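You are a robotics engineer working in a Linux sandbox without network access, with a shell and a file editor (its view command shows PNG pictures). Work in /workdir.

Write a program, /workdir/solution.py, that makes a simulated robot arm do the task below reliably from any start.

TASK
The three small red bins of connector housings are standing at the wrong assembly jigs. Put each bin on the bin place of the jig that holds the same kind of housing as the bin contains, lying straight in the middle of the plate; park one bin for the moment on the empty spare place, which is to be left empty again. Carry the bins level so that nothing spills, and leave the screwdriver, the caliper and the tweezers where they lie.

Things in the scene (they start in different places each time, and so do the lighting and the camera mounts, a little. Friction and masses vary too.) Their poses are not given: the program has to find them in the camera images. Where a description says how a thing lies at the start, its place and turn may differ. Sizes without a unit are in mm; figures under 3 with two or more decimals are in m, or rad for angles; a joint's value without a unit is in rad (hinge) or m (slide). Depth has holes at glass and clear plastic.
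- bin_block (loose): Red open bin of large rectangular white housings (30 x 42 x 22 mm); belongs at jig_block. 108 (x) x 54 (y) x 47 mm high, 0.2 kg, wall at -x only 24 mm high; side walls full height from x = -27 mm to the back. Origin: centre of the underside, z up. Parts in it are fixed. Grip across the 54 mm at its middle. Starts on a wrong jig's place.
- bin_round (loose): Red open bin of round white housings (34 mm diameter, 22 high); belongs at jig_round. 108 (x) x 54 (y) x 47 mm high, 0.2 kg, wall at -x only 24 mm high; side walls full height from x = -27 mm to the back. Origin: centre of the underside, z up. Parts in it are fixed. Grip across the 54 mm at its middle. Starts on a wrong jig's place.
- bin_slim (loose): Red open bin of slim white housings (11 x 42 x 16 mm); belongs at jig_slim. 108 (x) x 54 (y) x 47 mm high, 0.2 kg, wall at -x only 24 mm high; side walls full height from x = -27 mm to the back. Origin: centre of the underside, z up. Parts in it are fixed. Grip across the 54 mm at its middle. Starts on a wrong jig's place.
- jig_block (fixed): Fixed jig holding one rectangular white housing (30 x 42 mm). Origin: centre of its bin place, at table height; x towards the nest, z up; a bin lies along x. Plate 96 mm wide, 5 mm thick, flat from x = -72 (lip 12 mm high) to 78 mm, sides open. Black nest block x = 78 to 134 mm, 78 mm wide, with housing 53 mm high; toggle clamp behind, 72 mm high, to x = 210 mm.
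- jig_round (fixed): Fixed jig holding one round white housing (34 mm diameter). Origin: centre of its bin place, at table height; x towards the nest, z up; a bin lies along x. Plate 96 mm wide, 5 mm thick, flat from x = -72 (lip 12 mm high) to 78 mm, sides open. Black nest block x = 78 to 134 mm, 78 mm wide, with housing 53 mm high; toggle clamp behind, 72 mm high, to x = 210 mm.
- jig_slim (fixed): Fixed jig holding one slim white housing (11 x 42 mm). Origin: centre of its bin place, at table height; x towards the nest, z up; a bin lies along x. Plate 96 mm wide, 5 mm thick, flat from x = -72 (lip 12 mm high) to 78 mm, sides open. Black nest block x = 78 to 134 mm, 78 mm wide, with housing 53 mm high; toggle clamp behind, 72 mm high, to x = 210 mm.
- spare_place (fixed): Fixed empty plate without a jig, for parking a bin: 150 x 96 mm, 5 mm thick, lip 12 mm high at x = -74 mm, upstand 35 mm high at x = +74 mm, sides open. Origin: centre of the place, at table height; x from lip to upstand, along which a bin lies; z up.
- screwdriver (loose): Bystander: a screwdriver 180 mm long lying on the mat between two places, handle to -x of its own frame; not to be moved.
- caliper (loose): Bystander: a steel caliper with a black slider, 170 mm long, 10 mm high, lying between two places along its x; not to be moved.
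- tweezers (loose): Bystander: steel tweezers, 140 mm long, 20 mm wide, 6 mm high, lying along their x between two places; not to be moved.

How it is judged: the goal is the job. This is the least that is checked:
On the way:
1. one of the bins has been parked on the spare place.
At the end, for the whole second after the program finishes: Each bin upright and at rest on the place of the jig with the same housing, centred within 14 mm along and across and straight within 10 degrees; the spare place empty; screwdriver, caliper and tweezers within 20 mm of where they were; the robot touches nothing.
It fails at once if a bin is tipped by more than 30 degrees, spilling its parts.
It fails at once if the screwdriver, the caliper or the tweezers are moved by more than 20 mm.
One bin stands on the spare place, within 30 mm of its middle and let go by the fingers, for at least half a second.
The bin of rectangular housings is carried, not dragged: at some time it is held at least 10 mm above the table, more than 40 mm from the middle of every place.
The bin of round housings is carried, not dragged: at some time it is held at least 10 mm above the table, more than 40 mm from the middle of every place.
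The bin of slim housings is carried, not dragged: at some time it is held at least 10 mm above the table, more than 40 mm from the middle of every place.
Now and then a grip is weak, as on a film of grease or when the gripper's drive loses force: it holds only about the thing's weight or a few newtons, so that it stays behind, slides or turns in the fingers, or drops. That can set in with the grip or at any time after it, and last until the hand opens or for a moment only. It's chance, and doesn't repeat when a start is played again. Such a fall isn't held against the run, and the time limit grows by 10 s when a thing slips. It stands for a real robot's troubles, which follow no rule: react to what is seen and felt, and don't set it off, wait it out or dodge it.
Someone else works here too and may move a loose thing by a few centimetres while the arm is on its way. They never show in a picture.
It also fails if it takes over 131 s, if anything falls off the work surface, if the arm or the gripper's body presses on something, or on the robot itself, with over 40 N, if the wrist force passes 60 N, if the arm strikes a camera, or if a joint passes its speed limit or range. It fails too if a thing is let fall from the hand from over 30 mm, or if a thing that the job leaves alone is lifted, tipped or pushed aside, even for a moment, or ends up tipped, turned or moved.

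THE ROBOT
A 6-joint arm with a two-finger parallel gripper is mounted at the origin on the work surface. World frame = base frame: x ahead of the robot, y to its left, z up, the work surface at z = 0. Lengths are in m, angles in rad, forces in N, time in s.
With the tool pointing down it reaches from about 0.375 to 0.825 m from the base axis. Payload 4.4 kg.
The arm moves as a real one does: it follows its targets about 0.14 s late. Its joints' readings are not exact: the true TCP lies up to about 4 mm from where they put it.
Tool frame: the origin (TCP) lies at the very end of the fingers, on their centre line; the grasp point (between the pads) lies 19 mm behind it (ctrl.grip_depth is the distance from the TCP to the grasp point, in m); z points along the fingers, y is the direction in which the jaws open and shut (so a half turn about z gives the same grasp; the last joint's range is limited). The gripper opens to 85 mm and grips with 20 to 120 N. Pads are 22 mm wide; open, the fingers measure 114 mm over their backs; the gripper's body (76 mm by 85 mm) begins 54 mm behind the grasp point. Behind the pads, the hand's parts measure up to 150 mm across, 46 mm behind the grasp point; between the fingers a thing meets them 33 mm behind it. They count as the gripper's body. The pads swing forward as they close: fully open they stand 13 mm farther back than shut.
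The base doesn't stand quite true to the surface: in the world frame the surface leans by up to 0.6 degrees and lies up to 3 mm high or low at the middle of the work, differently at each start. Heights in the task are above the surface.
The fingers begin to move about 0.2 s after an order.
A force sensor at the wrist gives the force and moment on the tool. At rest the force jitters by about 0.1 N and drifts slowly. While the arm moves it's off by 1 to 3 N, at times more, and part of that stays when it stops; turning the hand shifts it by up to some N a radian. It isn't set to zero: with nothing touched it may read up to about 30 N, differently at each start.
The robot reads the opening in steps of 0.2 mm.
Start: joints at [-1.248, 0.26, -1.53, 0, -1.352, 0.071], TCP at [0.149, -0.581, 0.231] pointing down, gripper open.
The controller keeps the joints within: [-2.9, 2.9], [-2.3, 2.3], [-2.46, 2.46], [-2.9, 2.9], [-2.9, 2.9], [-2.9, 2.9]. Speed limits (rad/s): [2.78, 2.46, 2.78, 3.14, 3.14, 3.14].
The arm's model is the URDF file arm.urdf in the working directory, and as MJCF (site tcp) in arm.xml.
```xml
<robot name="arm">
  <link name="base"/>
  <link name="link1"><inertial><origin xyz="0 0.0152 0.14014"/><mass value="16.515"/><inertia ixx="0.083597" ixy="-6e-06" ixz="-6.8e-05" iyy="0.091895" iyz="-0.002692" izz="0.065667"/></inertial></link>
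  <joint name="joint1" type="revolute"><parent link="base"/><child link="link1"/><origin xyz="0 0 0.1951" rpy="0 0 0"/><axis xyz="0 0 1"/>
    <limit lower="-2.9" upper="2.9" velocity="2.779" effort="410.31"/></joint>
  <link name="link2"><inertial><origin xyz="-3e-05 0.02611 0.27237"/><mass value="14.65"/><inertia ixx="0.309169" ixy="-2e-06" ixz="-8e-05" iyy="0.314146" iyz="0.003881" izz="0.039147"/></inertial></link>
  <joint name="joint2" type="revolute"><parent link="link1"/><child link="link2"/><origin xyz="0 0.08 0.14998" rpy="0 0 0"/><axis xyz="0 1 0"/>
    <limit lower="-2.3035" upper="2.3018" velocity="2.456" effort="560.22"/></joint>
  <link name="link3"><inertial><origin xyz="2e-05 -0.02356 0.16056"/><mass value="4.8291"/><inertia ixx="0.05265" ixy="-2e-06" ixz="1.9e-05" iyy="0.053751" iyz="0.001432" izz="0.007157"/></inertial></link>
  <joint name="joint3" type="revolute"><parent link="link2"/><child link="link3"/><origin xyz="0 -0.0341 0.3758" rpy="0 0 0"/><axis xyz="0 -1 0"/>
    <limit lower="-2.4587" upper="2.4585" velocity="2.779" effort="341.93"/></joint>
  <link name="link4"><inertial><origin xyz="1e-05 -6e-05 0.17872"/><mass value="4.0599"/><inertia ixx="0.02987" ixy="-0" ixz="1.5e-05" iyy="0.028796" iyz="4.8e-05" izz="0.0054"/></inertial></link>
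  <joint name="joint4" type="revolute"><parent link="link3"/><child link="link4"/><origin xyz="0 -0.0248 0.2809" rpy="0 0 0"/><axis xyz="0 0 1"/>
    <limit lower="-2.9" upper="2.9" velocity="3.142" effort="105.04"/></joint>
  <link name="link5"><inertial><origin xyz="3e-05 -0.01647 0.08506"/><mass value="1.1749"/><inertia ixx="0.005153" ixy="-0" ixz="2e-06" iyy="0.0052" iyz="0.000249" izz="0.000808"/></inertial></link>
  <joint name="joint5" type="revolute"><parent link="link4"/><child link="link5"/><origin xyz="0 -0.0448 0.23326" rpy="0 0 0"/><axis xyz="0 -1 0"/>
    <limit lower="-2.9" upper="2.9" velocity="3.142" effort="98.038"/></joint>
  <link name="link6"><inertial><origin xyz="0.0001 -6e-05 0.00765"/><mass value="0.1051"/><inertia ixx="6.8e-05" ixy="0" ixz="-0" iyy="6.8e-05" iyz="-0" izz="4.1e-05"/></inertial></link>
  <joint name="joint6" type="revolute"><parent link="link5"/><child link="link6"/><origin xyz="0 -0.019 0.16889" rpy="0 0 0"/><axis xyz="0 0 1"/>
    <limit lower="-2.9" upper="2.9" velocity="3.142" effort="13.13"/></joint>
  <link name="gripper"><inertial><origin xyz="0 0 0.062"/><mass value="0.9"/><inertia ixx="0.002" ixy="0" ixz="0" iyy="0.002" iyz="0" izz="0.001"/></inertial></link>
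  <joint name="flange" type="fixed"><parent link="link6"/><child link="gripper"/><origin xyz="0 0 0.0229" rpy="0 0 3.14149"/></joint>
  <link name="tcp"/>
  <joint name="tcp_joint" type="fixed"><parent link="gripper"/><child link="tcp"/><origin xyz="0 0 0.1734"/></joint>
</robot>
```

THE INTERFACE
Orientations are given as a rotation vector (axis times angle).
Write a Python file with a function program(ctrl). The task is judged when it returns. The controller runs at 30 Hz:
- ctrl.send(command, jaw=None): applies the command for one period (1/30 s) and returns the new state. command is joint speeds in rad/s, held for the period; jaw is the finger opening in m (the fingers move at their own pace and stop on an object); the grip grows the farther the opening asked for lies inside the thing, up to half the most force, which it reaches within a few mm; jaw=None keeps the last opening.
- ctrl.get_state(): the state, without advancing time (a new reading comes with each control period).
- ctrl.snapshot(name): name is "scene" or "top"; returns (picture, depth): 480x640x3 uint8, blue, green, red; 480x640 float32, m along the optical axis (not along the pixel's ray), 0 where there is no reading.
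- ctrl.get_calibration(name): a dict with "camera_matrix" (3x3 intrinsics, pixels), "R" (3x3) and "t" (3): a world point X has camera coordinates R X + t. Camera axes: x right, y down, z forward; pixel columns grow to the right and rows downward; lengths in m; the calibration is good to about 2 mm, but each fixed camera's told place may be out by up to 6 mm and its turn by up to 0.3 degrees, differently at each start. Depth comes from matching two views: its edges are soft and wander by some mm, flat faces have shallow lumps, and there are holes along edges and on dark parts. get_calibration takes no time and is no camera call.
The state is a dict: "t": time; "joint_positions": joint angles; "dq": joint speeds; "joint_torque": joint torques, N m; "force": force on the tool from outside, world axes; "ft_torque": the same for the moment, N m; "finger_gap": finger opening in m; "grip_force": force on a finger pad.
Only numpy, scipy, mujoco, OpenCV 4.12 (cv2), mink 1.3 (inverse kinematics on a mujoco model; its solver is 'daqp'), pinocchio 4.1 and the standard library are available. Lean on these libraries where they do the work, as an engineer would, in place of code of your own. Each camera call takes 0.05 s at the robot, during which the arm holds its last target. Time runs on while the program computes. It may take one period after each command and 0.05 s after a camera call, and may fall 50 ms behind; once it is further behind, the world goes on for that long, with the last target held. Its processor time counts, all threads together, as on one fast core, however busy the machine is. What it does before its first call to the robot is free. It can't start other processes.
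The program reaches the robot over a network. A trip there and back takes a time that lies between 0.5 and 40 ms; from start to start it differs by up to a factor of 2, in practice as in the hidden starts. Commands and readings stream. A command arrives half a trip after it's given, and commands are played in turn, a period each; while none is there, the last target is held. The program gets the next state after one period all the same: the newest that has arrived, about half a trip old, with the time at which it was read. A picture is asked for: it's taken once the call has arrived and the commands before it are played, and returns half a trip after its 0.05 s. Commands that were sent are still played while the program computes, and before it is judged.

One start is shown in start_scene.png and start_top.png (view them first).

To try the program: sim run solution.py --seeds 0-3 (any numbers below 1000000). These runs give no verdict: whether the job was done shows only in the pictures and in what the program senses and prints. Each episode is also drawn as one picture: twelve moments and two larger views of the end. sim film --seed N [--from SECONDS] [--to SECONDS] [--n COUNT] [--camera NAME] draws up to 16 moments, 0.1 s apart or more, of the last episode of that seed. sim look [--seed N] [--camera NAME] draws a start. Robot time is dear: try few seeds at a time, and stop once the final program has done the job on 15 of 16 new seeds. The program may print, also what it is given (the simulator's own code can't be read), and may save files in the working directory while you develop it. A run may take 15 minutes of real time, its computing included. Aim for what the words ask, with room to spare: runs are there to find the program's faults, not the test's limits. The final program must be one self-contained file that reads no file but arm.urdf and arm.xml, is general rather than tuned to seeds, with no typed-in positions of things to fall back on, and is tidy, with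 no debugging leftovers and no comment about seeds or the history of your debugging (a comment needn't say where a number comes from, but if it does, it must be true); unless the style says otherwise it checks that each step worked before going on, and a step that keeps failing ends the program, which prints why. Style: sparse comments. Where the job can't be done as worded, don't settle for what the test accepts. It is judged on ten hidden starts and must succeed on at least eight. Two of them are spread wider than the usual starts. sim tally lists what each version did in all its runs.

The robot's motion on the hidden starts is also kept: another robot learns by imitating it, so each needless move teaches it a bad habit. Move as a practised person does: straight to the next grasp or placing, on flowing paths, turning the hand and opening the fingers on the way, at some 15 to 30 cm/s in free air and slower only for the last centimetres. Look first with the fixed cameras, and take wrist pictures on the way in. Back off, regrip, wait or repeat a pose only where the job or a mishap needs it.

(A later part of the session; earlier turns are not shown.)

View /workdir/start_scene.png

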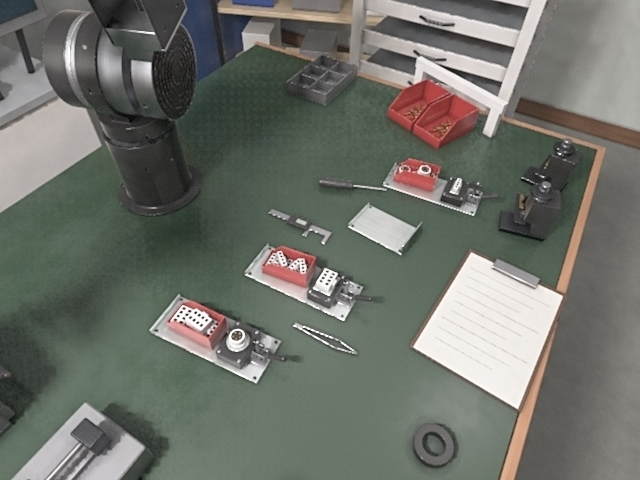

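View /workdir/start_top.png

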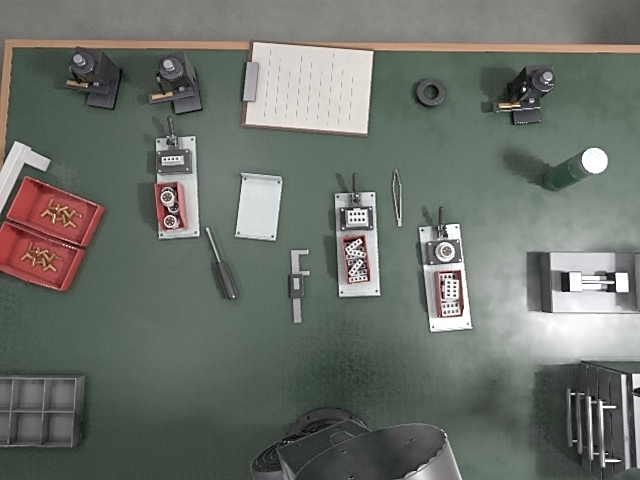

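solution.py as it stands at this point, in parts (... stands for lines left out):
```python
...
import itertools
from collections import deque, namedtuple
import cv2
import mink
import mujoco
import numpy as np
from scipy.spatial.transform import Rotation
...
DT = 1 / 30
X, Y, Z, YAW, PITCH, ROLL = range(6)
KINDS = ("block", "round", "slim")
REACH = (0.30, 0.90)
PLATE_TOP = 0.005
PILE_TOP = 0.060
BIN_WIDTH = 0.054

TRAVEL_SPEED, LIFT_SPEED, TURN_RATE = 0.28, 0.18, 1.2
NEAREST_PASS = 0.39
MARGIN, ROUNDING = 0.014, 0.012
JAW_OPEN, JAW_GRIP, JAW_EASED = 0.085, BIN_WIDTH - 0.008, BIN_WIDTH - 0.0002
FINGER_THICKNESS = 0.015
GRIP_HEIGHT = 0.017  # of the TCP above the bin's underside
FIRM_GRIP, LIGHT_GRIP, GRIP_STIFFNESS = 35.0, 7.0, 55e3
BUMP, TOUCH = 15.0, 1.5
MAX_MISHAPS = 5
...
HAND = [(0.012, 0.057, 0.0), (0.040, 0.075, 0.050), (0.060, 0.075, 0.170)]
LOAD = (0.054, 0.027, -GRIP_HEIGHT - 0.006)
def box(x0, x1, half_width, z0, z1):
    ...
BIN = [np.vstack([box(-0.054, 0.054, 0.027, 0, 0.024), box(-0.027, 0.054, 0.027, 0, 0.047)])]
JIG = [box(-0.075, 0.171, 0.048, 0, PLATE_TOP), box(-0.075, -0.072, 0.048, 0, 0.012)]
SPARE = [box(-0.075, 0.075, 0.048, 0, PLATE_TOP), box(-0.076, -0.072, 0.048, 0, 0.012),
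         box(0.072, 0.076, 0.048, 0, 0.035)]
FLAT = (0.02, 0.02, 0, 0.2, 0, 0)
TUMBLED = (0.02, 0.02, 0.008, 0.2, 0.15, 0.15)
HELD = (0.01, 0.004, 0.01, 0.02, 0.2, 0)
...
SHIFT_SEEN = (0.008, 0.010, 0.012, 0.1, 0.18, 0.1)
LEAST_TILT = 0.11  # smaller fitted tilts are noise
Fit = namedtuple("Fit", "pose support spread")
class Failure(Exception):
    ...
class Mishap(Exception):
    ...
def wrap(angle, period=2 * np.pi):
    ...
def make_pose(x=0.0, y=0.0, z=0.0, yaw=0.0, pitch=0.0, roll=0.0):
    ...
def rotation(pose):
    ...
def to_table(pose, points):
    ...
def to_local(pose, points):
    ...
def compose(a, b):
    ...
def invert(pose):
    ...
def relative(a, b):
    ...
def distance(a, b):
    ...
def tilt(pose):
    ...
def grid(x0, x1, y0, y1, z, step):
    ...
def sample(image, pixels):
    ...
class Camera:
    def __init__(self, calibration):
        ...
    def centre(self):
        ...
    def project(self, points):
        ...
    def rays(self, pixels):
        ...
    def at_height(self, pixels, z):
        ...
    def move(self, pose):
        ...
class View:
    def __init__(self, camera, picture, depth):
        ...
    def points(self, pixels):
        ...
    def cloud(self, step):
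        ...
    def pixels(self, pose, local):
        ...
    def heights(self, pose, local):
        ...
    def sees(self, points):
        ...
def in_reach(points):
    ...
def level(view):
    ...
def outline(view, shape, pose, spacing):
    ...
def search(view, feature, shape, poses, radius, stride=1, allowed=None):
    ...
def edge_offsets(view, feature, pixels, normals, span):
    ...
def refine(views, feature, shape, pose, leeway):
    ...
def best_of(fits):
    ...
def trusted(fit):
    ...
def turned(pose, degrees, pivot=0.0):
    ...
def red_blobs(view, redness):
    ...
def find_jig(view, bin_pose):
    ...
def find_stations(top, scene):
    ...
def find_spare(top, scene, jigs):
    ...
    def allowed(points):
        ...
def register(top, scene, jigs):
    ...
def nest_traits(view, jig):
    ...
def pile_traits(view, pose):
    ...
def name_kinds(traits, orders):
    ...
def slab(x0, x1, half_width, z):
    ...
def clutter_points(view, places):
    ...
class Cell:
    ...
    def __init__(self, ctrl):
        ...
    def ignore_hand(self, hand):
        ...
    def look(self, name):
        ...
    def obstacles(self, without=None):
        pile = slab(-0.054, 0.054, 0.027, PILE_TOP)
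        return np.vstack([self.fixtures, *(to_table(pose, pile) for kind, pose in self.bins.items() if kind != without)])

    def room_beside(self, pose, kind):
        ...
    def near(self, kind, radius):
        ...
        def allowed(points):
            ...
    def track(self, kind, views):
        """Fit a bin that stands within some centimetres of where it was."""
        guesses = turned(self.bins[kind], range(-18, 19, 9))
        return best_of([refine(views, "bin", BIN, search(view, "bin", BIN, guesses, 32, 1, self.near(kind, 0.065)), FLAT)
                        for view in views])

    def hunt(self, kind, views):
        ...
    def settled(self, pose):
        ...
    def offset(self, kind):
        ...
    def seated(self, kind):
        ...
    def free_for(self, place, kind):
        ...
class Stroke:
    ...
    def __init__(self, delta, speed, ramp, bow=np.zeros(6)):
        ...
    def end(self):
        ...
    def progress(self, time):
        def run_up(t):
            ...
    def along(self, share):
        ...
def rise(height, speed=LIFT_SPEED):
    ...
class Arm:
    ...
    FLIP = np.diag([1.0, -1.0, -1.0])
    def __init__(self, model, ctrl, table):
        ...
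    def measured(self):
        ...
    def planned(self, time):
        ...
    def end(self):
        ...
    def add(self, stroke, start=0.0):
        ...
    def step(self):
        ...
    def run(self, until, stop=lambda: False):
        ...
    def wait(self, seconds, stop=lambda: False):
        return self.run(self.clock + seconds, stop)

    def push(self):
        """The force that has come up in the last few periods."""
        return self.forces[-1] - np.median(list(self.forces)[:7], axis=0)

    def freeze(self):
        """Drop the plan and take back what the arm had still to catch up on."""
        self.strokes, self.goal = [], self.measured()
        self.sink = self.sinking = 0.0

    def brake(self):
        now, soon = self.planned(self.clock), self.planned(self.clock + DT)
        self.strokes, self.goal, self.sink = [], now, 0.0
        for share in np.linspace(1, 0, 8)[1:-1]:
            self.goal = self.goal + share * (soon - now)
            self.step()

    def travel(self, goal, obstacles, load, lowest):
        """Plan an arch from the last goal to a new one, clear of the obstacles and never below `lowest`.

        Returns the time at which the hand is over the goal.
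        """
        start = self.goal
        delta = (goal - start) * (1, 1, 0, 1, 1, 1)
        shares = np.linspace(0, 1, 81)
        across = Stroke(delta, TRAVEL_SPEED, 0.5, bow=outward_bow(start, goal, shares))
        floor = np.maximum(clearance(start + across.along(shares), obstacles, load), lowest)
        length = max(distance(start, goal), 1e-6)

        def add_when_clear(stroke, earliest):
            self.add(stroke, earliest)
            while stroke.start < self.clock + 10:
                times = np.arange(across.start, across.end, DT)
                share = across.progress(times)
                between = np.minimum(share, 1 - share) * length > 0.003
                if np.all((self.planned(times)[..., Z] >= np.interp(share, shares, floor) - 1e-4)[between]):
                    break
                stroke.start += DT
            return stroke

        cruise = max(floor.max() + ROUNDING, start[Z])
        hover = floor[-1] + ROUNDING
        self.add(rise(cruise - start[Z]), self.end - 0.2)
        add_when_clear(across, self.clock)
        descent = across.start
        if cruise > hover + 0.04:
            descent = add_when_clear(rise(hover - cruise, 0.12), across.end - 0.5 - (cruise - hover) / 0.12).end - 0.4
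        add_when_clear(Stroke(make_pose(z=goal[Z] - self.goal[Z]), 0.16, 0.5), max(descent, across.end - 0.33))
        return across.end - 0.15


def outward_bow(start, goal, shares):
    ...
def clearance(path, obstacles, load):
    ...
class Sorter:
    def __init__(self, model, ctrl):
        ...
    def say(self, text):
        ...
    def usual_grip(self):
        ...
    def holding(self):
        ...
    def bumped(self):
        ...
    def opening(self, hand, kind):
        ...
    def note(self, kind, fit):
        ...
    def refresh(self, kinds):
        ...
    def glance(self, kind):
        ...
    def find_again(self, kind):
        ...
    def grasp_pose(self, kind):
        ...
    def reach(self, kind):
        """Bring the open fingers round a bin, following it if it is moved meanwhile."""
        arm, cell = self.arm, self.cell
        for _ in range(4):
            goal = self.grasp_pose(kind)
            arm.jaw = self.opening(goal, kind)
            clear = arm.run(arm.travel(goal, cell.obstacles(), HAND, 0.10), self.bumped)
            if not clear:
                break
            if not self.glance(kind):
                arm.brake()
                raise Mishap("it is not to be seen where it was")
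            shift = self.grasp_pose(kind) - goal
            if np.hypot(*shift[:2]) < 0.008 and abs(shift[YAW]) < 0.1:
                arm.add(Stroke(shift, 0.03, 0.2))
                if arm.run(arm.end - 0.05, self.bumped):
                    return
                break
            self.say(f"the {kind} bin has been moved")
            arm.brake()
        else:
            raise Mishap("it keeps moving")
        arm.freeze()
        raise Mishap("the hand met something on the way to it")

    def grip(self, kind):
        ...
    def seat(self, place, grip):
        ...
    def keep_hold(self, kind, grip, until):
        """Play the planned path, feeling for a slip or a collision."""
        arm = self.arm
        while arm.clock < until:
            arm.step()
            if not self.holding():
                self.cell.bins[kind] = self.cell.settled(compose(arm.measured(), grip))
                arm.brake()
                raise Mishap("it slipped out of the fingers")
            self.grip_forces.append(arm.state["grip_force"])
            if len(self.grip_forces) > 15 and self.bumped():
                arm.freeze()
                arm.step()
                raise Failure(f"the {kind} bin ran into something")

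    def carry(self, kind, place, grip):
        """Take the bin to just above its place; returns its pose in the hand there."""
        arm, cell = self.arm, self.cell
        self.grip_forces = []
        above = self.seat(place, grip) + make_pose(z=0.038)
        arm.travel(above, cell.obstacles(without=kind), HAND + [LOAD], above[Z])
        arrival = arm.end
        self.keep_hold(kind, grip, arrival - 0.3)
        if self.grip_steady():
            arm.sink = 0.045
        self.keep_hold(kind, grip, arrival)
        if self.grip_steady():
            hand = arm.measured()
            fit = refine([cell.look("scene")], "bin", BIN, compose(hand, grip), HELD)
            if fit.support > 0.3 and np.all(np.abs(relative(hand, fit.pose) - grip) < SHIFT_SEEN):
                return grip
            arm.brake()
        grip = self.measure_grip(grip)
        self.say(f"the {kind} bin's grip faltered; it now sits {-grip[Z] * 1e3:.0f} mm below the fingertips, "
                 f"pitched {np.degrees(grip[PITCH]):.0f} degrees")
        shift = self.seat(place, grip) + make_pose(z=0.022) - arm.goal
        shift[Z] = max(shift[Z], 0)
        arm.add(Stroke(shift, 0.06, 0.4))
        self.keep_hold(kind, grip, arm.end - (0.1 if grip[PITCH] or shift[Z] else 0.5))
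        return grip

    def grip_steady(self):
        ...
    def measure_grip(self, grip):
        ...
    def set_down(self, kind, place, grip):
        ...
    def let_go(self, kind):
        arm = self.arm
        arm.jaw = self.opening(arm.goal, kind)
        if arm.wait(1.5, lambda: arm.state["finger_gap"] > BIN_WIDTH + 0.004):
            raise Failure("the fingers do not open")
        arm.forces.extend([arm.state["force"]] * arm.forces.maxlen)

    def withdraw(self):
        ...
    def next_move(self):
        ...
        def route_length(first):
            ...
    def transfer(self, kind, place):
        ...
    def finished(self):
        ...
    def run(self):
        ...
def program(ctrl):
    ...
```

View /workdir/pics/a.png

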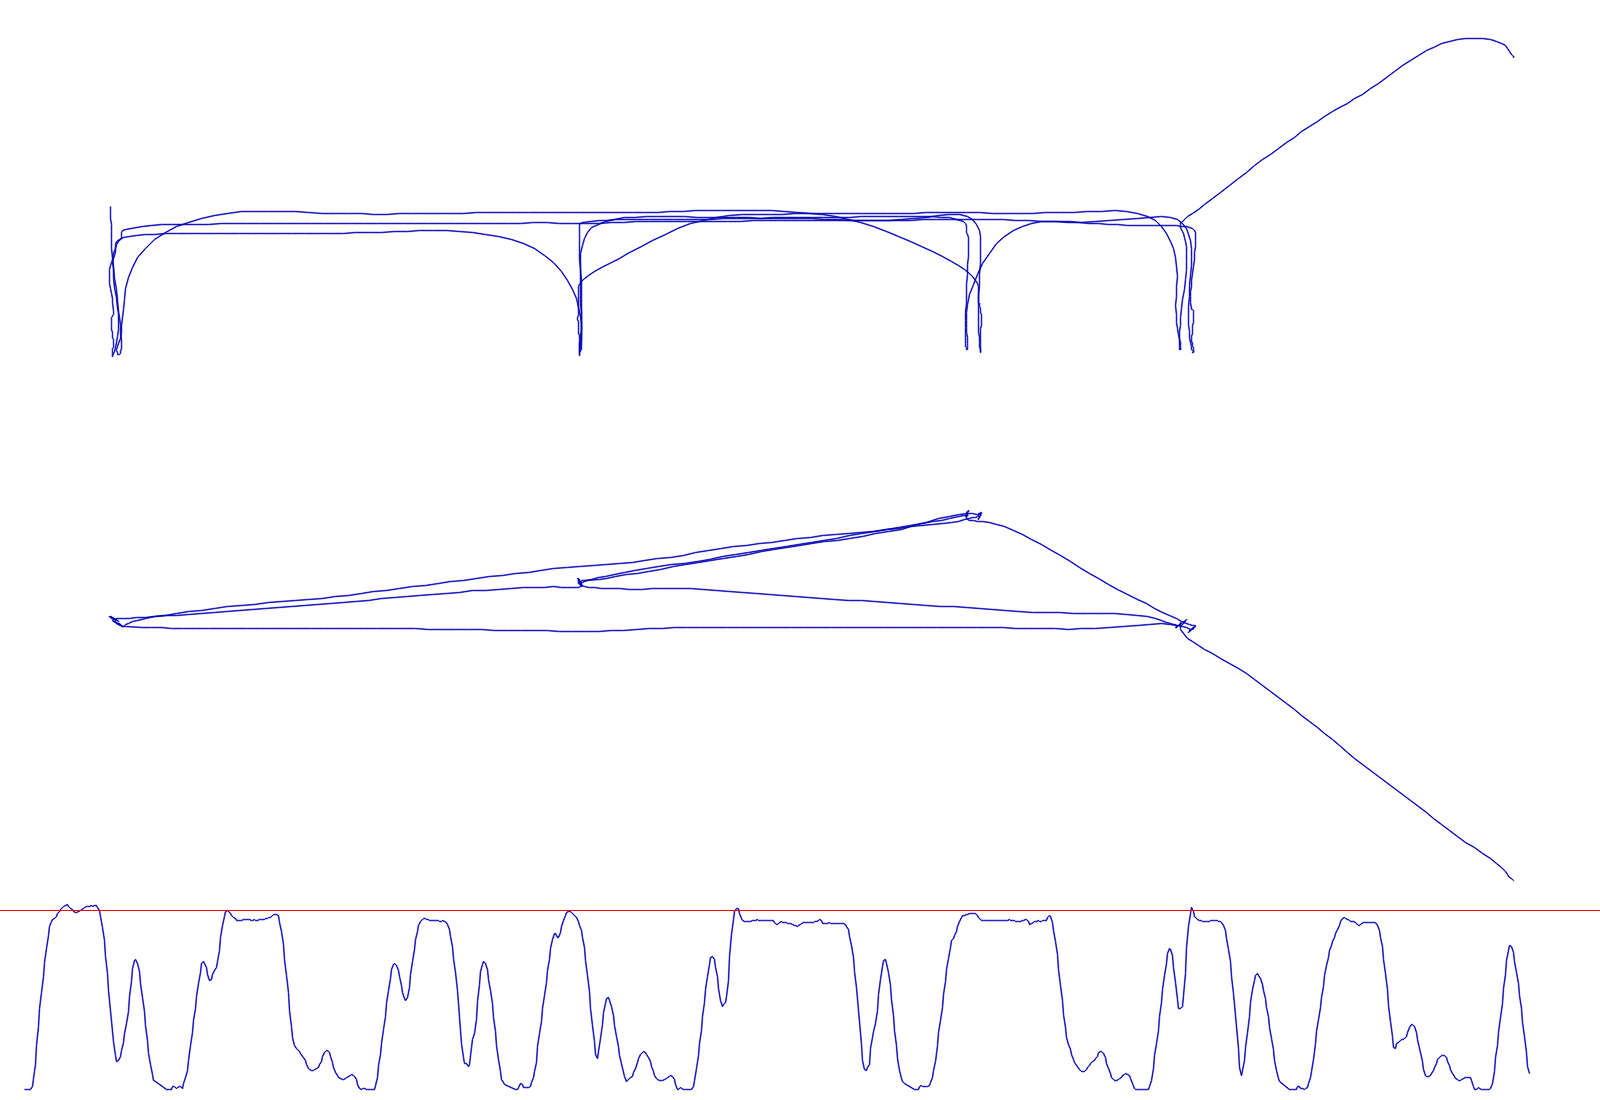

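```bash
cd /workdir; python3 - <<'E'
s=open('src.py').read()
def rep(a,b):
    global s
    assert s.count(a)==1,a
    s=s.replace(a,b)
rep('= 0.28, 0.18, 1.2','= 0.27, 0.18, 1.2')
rep('MARGIN, ROUNDING = 0.014, 0.012','MARGIN = 0.014')
rep('def travel(self, goal, obstacles, load, lowest):','def travel(self, goal, obstacles, load, lowest, rounding=0.015):')
rep('''        Returns the time at which''','''        The arch is higher than it need be by `rounding`, which gives room to round its corners.
        Returns the time at which''')
s=s.replace('+ ROUNDING','+ rounding')
rep('max(descent, across.end - 0.33))','max(descent, across.end - 0.7))')
rep('HAND, 0.10), self.bumped)','HAND, 0.088, 0.037), self.bumped)')
rep('''            clear = arm.run(arm.travel(goal, cell.obstacles(), HAND, 0.088, 0.037), self.bumped)
            if not clear:
''','''            overhead = arm.travel(goal, cell.obstacles(), HAND, lowest=0.088, rounding=0.037)
            if not arm.run(overhead, self.bumped):
''')
rep('''feeling for a slip or a collision."""''','''feeling for a slip; returns False if a knock stopped it."""''')
rep('''                arm.step()
                raise Failure(f"the {kind} bin ran into something")
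''','''                arm.wait(0.1)
                self.say(f"felt a knock while carrying the {kind} bin")
                return False
        return True
''')
rep('''        arm.travel(above, cell.obstacles(without=kind), HAND + [LOAD], above[Z])
        arrival = arm.end
        self.keep_hold(kind, grip, arrival - 0.3)
        if self.grip_steady():
            arm.sink = 0.045
        self.keep_hold(kind, grip, arrival)
''','''        lowest = above[Z]
        for _ in range(3):
            arm.travel(above, cell.obstacles(without=kind), HAND + [LOAD], lowest)
            if self.keep_hold(kind, grip, arm.end - 0.3):
                break
            lowest = arm.goal[Z] + 0.02
            arm.zero_force()
        else:
            raise Failure(f"the {kind} bin keeps running into something")
        if self.grip_steady():
            arm.sink = 0.045
        if not self.keep_hold(kind, grip, arm.end):
            return grip
''')
rep('''        arm.forces.extend([arm.state["force"]] * arm.forces.maxlen)
''','''        arm.zero_force()
''')
rep('''    def freeze(self):''','''    def zero_force(self):
        self.forces.extend([self.state["force"]] * self.forces.maxlen)

    def freeze(self):''')
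rep('''        return np.vstack([self.fixtures, *(to_table(pose, pile) for kind, pose in self.bins.items() if kind != without)])
''','''        piles = [to_table(pose, pile) for kind, pose in self.bins.items() if kind != without]
        return np.vstack([self.fixtures, *piles])
''')
rep('''        return best_of([refine(views, "bin", BIN, search(view, "bin", BIN, guesses, 32, 1, self.near(kind, 0.065)), FLAT)
                        for view in views])
''','''        starts = [search(view, "bin", BIN, guesses, 32, 1, self.near(kind, 0.065)) for view in views]
        return best_of([refine(views, "bin", BIN, pose, FLAT) for pose in starts])
''')
rep("the {kind} bin's grip faltered; it now sits {-grip[Z] * 1e3:.0f} mm below the fingertips, \"\n                 f\"pitched {np.degrees(grip[PITCH]):.0f} degrees\")","the grip on the {kind} bin changed: its underside is now {-grip[Z] * 1e3:.0f} mm below the TCP, \"\n                 f\"pitched {np.degrees(grip[PITCH]):.0f} degrees\")")
rep("0.035)]\n\n\n# How far","0.035)]\n\n# How far")
open('src.py','w').write(s)
E
grep -v '#DBG' src.py > solution.py; awk 'length>120' solution.py; sed -n 360,650p solution.py; cat src.py inj.py rec2.py > dev.py; sim run dev.py --seeds 12-12 | cut -c1-140
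cat > pl.py <<'E'
import pickle,numpy as np,mujoco,cv2,sys
L=pickle.load(open(f'/workdir/logs/{sys.argv[1]}.pkl','rb'));m=mujoco.MjModel.from_xml_path('/workdir/arm.xml');d=mujoco.MjData(m)
def fk(q): d.qpos[:]=q;mujoco.mj_kinematics(m,d);return d.site('tcp').xpos.copy()
P=np.array([fk(s['joint_positions']) for s in L['states']]);t=np.array([s['t'] for s in L['states']]);v=np.linalg.norm(np.gradient(P,t,axis=0),axis=1)
im=np.full((650,1600,3),255,'u1')
for pts in (np.c_[700-P[:,1]*1400,380-P[:,2]*1400],np.c_[t*38,640-v*600]): cv2.polylines(im,[pts.astype('i4')],False,(180,0,0),1,cv2.LINE_AA)
cv2.line(im,(0,460),(1600,460),(0,0,255));cv2.imwrite('/workdir/pics/a.png',im)
E
python3 pl.py 22
```

View /workdir/pics/a.png

```text

def register(top, scene, jigs):
    """Bring the scene camera into line with the top one; returns the move that took."""
    corners = JIG[0] * (1, 1, 0)
    pairs = []
    for jig in jigs:
        fit = refine([scene], "plate", JIG, search(scene, "plate", JIG, [jig], 12), FLAT)
        if fit.support > 0.4 and fit.spread[:2].max() < 0.002:
            pairs.append((to_table(fit.pose, corners), to_table(jig, corners)))
    if not pairs:
        raise Failure("the scene camera shows none of the jigs")
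    seen, known = (np.vstack(side) for side in zip(*pairs))
    turn = Rotation.align_vectors(known - known.mean(0), seen - seen.mean(0))[0]
    move = make_pose(*(known.mean(0) - turn.apply(seen.mean(0))), turn.as_rotvec()[Z])
    scene.camera.move(move)
    return move


def nest_traits(view, jig):
    """How round and how slim the housing in the nest looks."""
    patch = sample(view.grey, view.pixels(jig, grid(0.084, 0.128, -0.026, 0.026, 0.048, 0.001)))
    gradient = cv2.Sobel(patch, cv2.CV_32F, 1, 0) + 1j * cv2.Sobel(patch, cv2.CV_32F, 0, 1)
    squareness = np.average(np.cos(4 * np.angle(gradient)), weights=np.abs(gradient) ** 2)
    white = patch > np.mean(np.percentile(patch, (5, 95)))
    return -squareness, -np.mean(white[:, 14:-14].mean(1) > 0.2)


def pile_traits(view, pose):
    """Round housings leave much of the red floor bare, and slim ones make the lowest pile."""
    whole, inside = (sample(view.red, view.pixels(pose, grid(-a, a, -b, b, 0.03, 0.002)))
                     for a, b in ((0.054, 0.028), (0.045, 0.019)))
    bare = np.mean(inside > 0.5 * np.percentile(whole, 90))
    return bare, -np.percentile(view.heights(pose, grid(-0.025, 0.035, -0.016, 0.016, 0.045, 0.002)), 80)


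def name_kinds(traits, orders):
    """The order of kinds that best suits three (roundness, slimness) pairs."""
    roundness, slimness = ((traits - np.mean(traits, 0)) / np.std(traits, 0)).T
    return max(orders, key=lambda order: roundness[order.index("round")] + slimness[order.index("slim")])


def slab(x0, x1, half_width, z):
    return grid(x0, x1, -half_width, half_width, z, 0.006).reshape(-1, 3)


def clutter_points(view, places):
    """Tops of what stands on the table, without the arm and the places."""
    cloud = view.cloud(2)
    near_arm = cv2.dilate((cloud[..., Z] > 0.32).astype(np.uint8), np.ones((9, 9), np.uint8)) > 0
    points = cloud[~near_arm & (cloud[..., Z] > 0.015) & (np.hypot(cloud[..., X], cloud[..., Y]) > 0.25)]
    for place in places:
        local = to_local(place, points)
        points = points[(np.abs(local[:, X]) > 0.085) | (np.abs(local[:, Y]) > 0.055)]
    points = points[np.argsort(-points[:, Z])]
    cells = np.rint(points[:, :2] / 0.008) @ (1000, 1)
    return points[np.unique(cells, return_index=True)[1]]


class Cell:
    """What the cameras know of the places, the bins and the clutter."""

    def __init__(self, ctrl):
        self.ctrl = ctrl
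        self.cameras = {name: Camera(ctrl.get_calibration(name)) for name in ("top", "scene")}
        top, scene = self.look("top"), self.look("scene")
        plane = (level(top) + level(scene)) / 2

        bins, jigs = zip(*find_stations(top, scene))
        disagreement = register(top, scene, jigs)
        spare = find_spare(top, scene, jigs)
        bins = [refine([top, scene], "bin", BIN, pose, FLAT).pose for pose in bins]

        orders = list(itertools.permutations(KINDS))
        jig_kinds = name_kinds([nest_traits(top, jig) for jig in jigs], orders)
        all_wrong = [order for order in orders if all(a != b for a, b in zip(order, jig_kinds))]
        bin_kinds = name_kinds([pile_traits(top, pose) for pose in bins], all_wrong)
        self.places = dict(zip(jig_kinds, jigs), spare=spare)
        self.bins = dict(zip(bin_kinds, bins))

        # The cameras' errors are independent, so the table lies midway between their two accounts.
        middle = np.mean(REACH)
        plane[2] = np.clip((plane[2] + plane[0] * middle) / 3, -0.003, 0.003) - plane[0] * middle
        self.table = compose(make_pose(z=plane[2], pitch=-plane[0], roll=plane[1]), invert(disagreement / 2))

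        jig_tops = np.vstack([slab(0.078, 0.134, 0.039, 0.053), slab(0.134, 0.212, 0.018, 0.072)])
        spare_tops = np.vstack([slab(x, x, 0.048, 0.035) for x in (-0.074, 0.074)])
        self.fixtures = np.vstack([clutter_points(top, self.places.values()), to_table(spare, spare_tops),
                                   *(to_table(jig, jig_tops) for jig in jigs)])

    def ignore_hand(self, hand):
        self.fixtures = self.fixtures[np.linalg.norm(self.fixtures - hand[:3] - (0, 0, 0.09), axis=1) > 0.11]

    def look(self, name):
        return View(self.cameras[name], *self.ctrl.snapshot(name))

    def obstacles(self, without=None):
        pile = slab(-0.054, 0.054, 0.027, PILE_TOP)
        piles = [to_table(pose, pile) for kind, pose in self.bins.items() if kind != without]
        return np.vstack([self.fixtures, *piles])

    def room_beside(self, pose, kind):
        """Free width to either side of a pose, where the fingers go."""
        points = to_local(pose, self.obstacles(without=kind))
        beside = (np.abs(points[:, X]) < 0.02) & (np.abs(points[:, Y]) > 0.03) & (points[:, Z] > 0)
        return np.abs(points[beside, Y]).min(initial=1.0)

    def near(self, kind, radius):
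        """A test for where a bin may have got to."""
        def allowed(points):
            spans = {k: np.linalg.norm(points[..., :2] - pose[:2], axis=-1) for k, pose in self.bins.items()}
            return (spans.pop(kind) < radius) & np.all([span > 0.045 for span in spans.values()], axis=0)
        return allowed

    def track(self, kind, views):
        """Fit a bin that stands within some centimetres of where it was."""
        guesses = turned(self.bins[kind], range(-18, 19, 9))
        starts = [search(view, "bin", BIN, guesses, 32, 1, self.near(kind, 0.065)) for view in views]
        return best_of([refine(views, "bin", BIN, pose, FLAT) for pose in starts])

    def hunt(self, kind, views):
        """Fit a bin that has fallen near where it was, and may be turned or tilted."""
        guesses = turned(self.bins[kind] * (1, 1, 0, 1, 0, 0), range(-81, 82, 9))
        starts = [search(view, "bin", BIN, guesses, 80, 2, self.near(kind, 0.18)) for view in views]
        flat = best_of([refine(views, "bin", BIN, self.settled(pose), FLAT) for pose in starts])
        if flat.support > 0.7:
            return flat
        free = best_of([refine(views, "bin", BIN, pose + make_pose(z=z), TUMBLED)
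                        for pose in starts for z in (0.005, 0.02, 0.045)])
        free.pose[PITCH:] *= np.abs(free.pose[PITCH:]) > LEAST_TILT
        return free if free.support > flat.support + 0.12 else flat

    def settled(self, pose):
        on_plate = any(np.all(np.abs(to_local(place, pose[:3])[:2]) < (0.075, 0.048)) for place in self.places.values())
        return make_pose(pose[X], pose[Y], PLATE_TOP * on_plate, pose[YAW])

    def offset(self, kind):
        return relative(self.places[kind], self.bins[kind])

    def seated(self, kind):
        offset = self.offset(kind)
        return np.abs(offset[:2]).max() < 0.009 and max(abs(offset[YAW]), tilt(offset)) < np.radians(6)

    def free_for(self, place, kind):
        others = [to_local(self.places[place], to_table(pose, slab(-0.054, 0.054, 0.027, 0)))
                  for other, pose in self.bins.items() if other != kind]
        return not np.any(np.all(np.abs(np.vstack(others)[:, :2]) < (0.064, 0.046), axis=1))


# ---------------------------------------------------------------- motion

class Stroke:
    """A smooth displacement; strokes that overlap in time add up to one flowing path."""

    def __init__(self, delta, speed, ramp, bow=np.zeros(6)):
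        self.delta, self.bow, self.start = delta, bow, 0.0
        cruise = max(np.linalg.norm(delta[:3]) / speed, np.abs(delta[3:]).max() / TURN_RATE, 1e-3)
        self.ramp = min(ramp, np.sqrt(ramp * cruise) + 0.05)
        self.duration = max(cruise + self.ramp, 2 * self.ramp)

    @property
    def end(self):
        return self.start + self.duration

    def progress(self, time):
        def run_up(t):
            inside = np.clip(t, 0, self.ramp)
            return (inside - np.sin(np.pi * inside / self.ramp) * self.ramp / np.pi) / 2 + np.maximum(t - self.ramp, 0)

        t = np.clip(time - self.start, 0, self.duration)
        cruise = self.duration - self.ramp
        return (run_up(t) - run_up(t - cruise)) / cruise

    def along(self, share):
        return np.multiply.outer(share, self.delta) + np.multiply.outer(4 * share * (1 - share), self.bow)


def rise(height, speed=LIFT_SPEED):
    return Stroke(make_pose(z=height), speed, 0.4)


class Arm:
    """Moves the hand frame: at the TCP, z up towards the wrist, y across the jaws."""

    FLIP = np.diag([1.0, -1.0, -1.0])

    def __init__(self, model, ctrl, table):
        self.ctrl, self.table = ctrl, table
        self.model, self.data = model, mujoco.MjData(model)
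        self.state = ctrl.get_state()
        self.target = mink.Configuration(model, np.array(self.state["joint_positions"]))
        self.task = mink.FrameTask("tcp", "site", position_cost=1.0, orientation_cost=0.5)
        self.limits = [mink.ConfigurationLimit(model, min_distance_from_limits=0.02),
                       mink.VelocityLimit(model, {model.joint(j).name: 1.8 for j in range(model.njnt)})]
        tool = self.target.get_transform_frame_to_world("tcp", "site").rotation().as_matrix()
        self.flip = self.FLIP if tool[X, X] > 0 else self.FLIP * (-1, -1, 1)
        self.clock, self.strokes, self.jaw = 0.0, [], JAW_OPEN
        self.goal = self.measured()
        self.forces = deque([self.state["force"]], maxlen=12)
        self.sink, self.sinking = 0.0, 0.0

    def measured(self):
        self.data.qpos[:] = self.state["joint_positions"]
        mujoco.mj_kinematics(self.model, self.data)
        tcp = self.data.site("tcp")
        angles = Rotation.from_matrix(tcp.xmat.reshape(3, 3) @ self.flip).as_euler("ZYX")
        return relative(self.table, np.r_[tcp.xpos, angles])

    def planned(self, time):
        return self.goal - sum(s.delta - s.along(s.progress(time)) for s in self.strokes)

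    @property
    def end(self):
        return max([self.clock] + [stroke.end for stroke in self.strokes])

    def add(self, stroke, start=0.0):
        stroke.start = max(start, self.clock)
        self.strokes.append(stroke)
        self.goal = self.goal + stroke.delta
        return stroke

    def step(self):
        self.clock += DT
        self.sinking += np.clip(self.sink - self.sinking, -0.2 * DT, 0.2 * DT)
        self.goal = self.goal - make_pose(z=self.sinking * DT)
        self.strokes = [stroke for stroke in self.strokes if stroke.end > self.clock]
        pose = compose(self.table, self.planned(self.clock))
        self.task.set_target(mink.SE3.from_rotation_and_translation(
            mink.SO3.from_matrix(rotation(pose) @ self.flip), pose[:3]))
        speeds = mink.solve_ik(self.target, [self.task], DT, "daqp", damping=1e-6, limits=self.limits)
        self.target.integrate_inplace(speeds, DT)
        self.state = self.ctrl.send(speeds, jaw=self.jaw)
        self.forces.append(self.state["force"])

    def run(self, until, stop=lambda: False):
        """Play the strokes up to a time; returns False if `stop` cut that short."""
        while self.clock < until:
            self.step()
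            if stop():
                return False
        return True

    def wait(self, seconds, stop=lambda: False):
        return self.run(self.clock + seconds, stop)

    def push(self):
        """The force that has come up in the last few periods."""
        return self.forces[-1] - np.median(list(self.forces)[:7], axis=0)

    def zero_force(self):
        self.forces.extend([self.state["force"]] * self.forces.maxlen)

    def freeze(self):
        """Drop the plan and take back what the arm had still to catch up on."""
        self.strokes, self.goal = [], self.measured()
        self.sink = self.sinking = 0.0

    def brake(self):
        now, soon = self.planned(self.clock), self.planned(self.clock + DT)
        self.strokes, self.goal, self.sink = [], now, 0.0
        for share in np.linspace(1, 0, 8)[1:-1]:
            self.goal = self.goal + share * (soon - now)
            self.step()

    def travel(self, goal, obstacles, load, lowest, rounding=0.015):
        """Plan an arch from the last goal to a new one, clear of the obstacles and never below `lowest`.

        The arch is higher than it need be by `rounding`, which gives room to round its corners.
        Returns the time at which the hand is over the goal.
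        """
        start = self.goal
        delta = (goal - start) * (1, 1, 0, 1, 1, 1)
        shares = np.linspace(0, 1, 81)
        across = Stroke(delta, TRAVEL_SPEED, 0.5, bow=outward_bow(start, goal, shares))
        floor = np.maximum(clearance(start + across.along(shares), obstacles, load), lowest)
        length = max(distance(start, goal), 1e-6)

        def add_when_clear(stroke, earliest):
            self.add(stroke, earliest)
            while stroke.start < self.clock + 10:
                times = np.arange(across.start, across.end, DT)
                share = across.progress(times)
                between = np.minimum(share, 1 - share) * length > 0.003
                if np.all((self.planned(times)[..., Z] >= np.interp(share, shares, floor) - 1e-4)[between]):
                    break
                stroke.start += DT
            return stroke

        cruise = max(floor.max() + rounding, start[Z])
        hover = floor[-1] + rounding
        self.add(rise(cruise - start[Z]), self.end - 0.2)
        add_when_clear(across, self.clock)
seed 12: ran (40.35 s, 0.15 s of it while the program computed)
  peaks (forces smoothed over 0.04 s; joint_speed as a share of its limit): {'wrist_N': 24.24, 'joint_speed': 0.25}
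  printed:
      0.3 s  round bin to the spare place
       INJ belief shifted (0.02, 0.03, 0.15)
       MOVED round 2.2333 [-20.9 -30.3  -0.   -8.4   0.    0. ] 0.7666666666666667
       shift [-20.9 -30.3  -0.   -8.4   0.    0. ]
      2.2 s  the round bin has been moved
       shift [ 0.1 -0.1  0.  -0.2  0.   0. ]
      5.1 s  round bin: it slipped out of the fingers
       hunt [ 468.6 -335.6    5.     4.9    0.     0. ] 0.48502994011976047 [0.6 0.4 0.  0.8 0.  0. ]
       hunt [ 469.  -335.8    5.     5.7    0.     0. ] 0.8154761904761905 [0.5 0.3 0.  0.6 0.  0. ]
      7.8 s  slim bin to the spare place
       shift [-0.8  0.3 -0.   0.5  0.   0. ]
       over [ 1.6  0.2 -0.1 -0.3 -0.3 -0. ] 0.73 [1.7 3.2 4.1 1.1 2.1 0. ]
       touch [ 0.9  0.3 -0.4  0.  -0.1  0. ] [ 0.8 -0.1  2.4] 6.529610655270517 13.225
     13.5 s  block bin to the block place
       INJ belief shifted (-0.015, -0.035, -0.1)
       MOVED block 15.3917 [14.7 35.5  0.   6.5  0.   0. ] 0.8852459016393442
       shift [14.7 35.5  0.   6.5  0.   0. ]
     15.4 s  the block bin has been moved
       shift [-0.1 -0.3  0.   0.7  0.   0. ]
       over2 [ -3.3   0.7 -15.2   0.4   6.   -0. ] 0.29 [1.6 2.4 5.6 1.  3.  0. ]
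     20.7 s  the grip on the block bin changed: its underside is now 32 mm below the TCP, pitched 0 degrees
       touch [ 3.9 -0.8 -1.5  0.1 -0.4 -0.1] [-0.2  0.9  5.6] 8.810749500989914 21.9333
     22.2 s  round bin to the round place
       shift [-0.8 -0.5  0.   0.3  0.   0. ]
       over [ 1.2  0.  -1.1 -0.1  0.1  0. ] 0.79 [1.6 3.6 3.1 1.1 1.8 0. ]
       touch [ 2.6  2.6 -1.   0.  -0.2  0.3] [-0.4  1.  18.2] 7.537942864000797 29.6167
     29.9 s  slim bin to the slim place
       INJ belief shifted (0.035, 0, 0)
       MOVED slim 31.95 [-36.4   0.   -0.   -0.    0.    0. ] 0.875
       shift [-36.4   0.   -0.   -0.    0.    0. ]
     31.9 s  the slim bin has been moved
       shift [-0.6  0.3  0.  -0.4  0.   0. ]
       over [ 2.6  1.2 -2.   0.1 -1.6 -0. ] 0.57 [2.9 1.6 6.8 0.9 4.4 0. ]
       touch [ 1.1 -0.8  0.3  0.  -0.1 -0.1] [0.5 1.  8. ] 10.265691261738539 37.6917
     38.9 s  block bin seated: +8.5 mm along, -0.3 mm across, -0.5 degrees
     38.9 s  round bin seated: +4.6 mm along, +1.6 mm across, -0.2 degrees
     38.9 s  slim bin seated: +2.3 mm along, +0.9 mm across, -0.1 degrees
       side [1.9 1.9 0.5 3.7]
    log 22
seed 12 drawn, picture: /workdir/pics/film_37_12.png
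1 run
```

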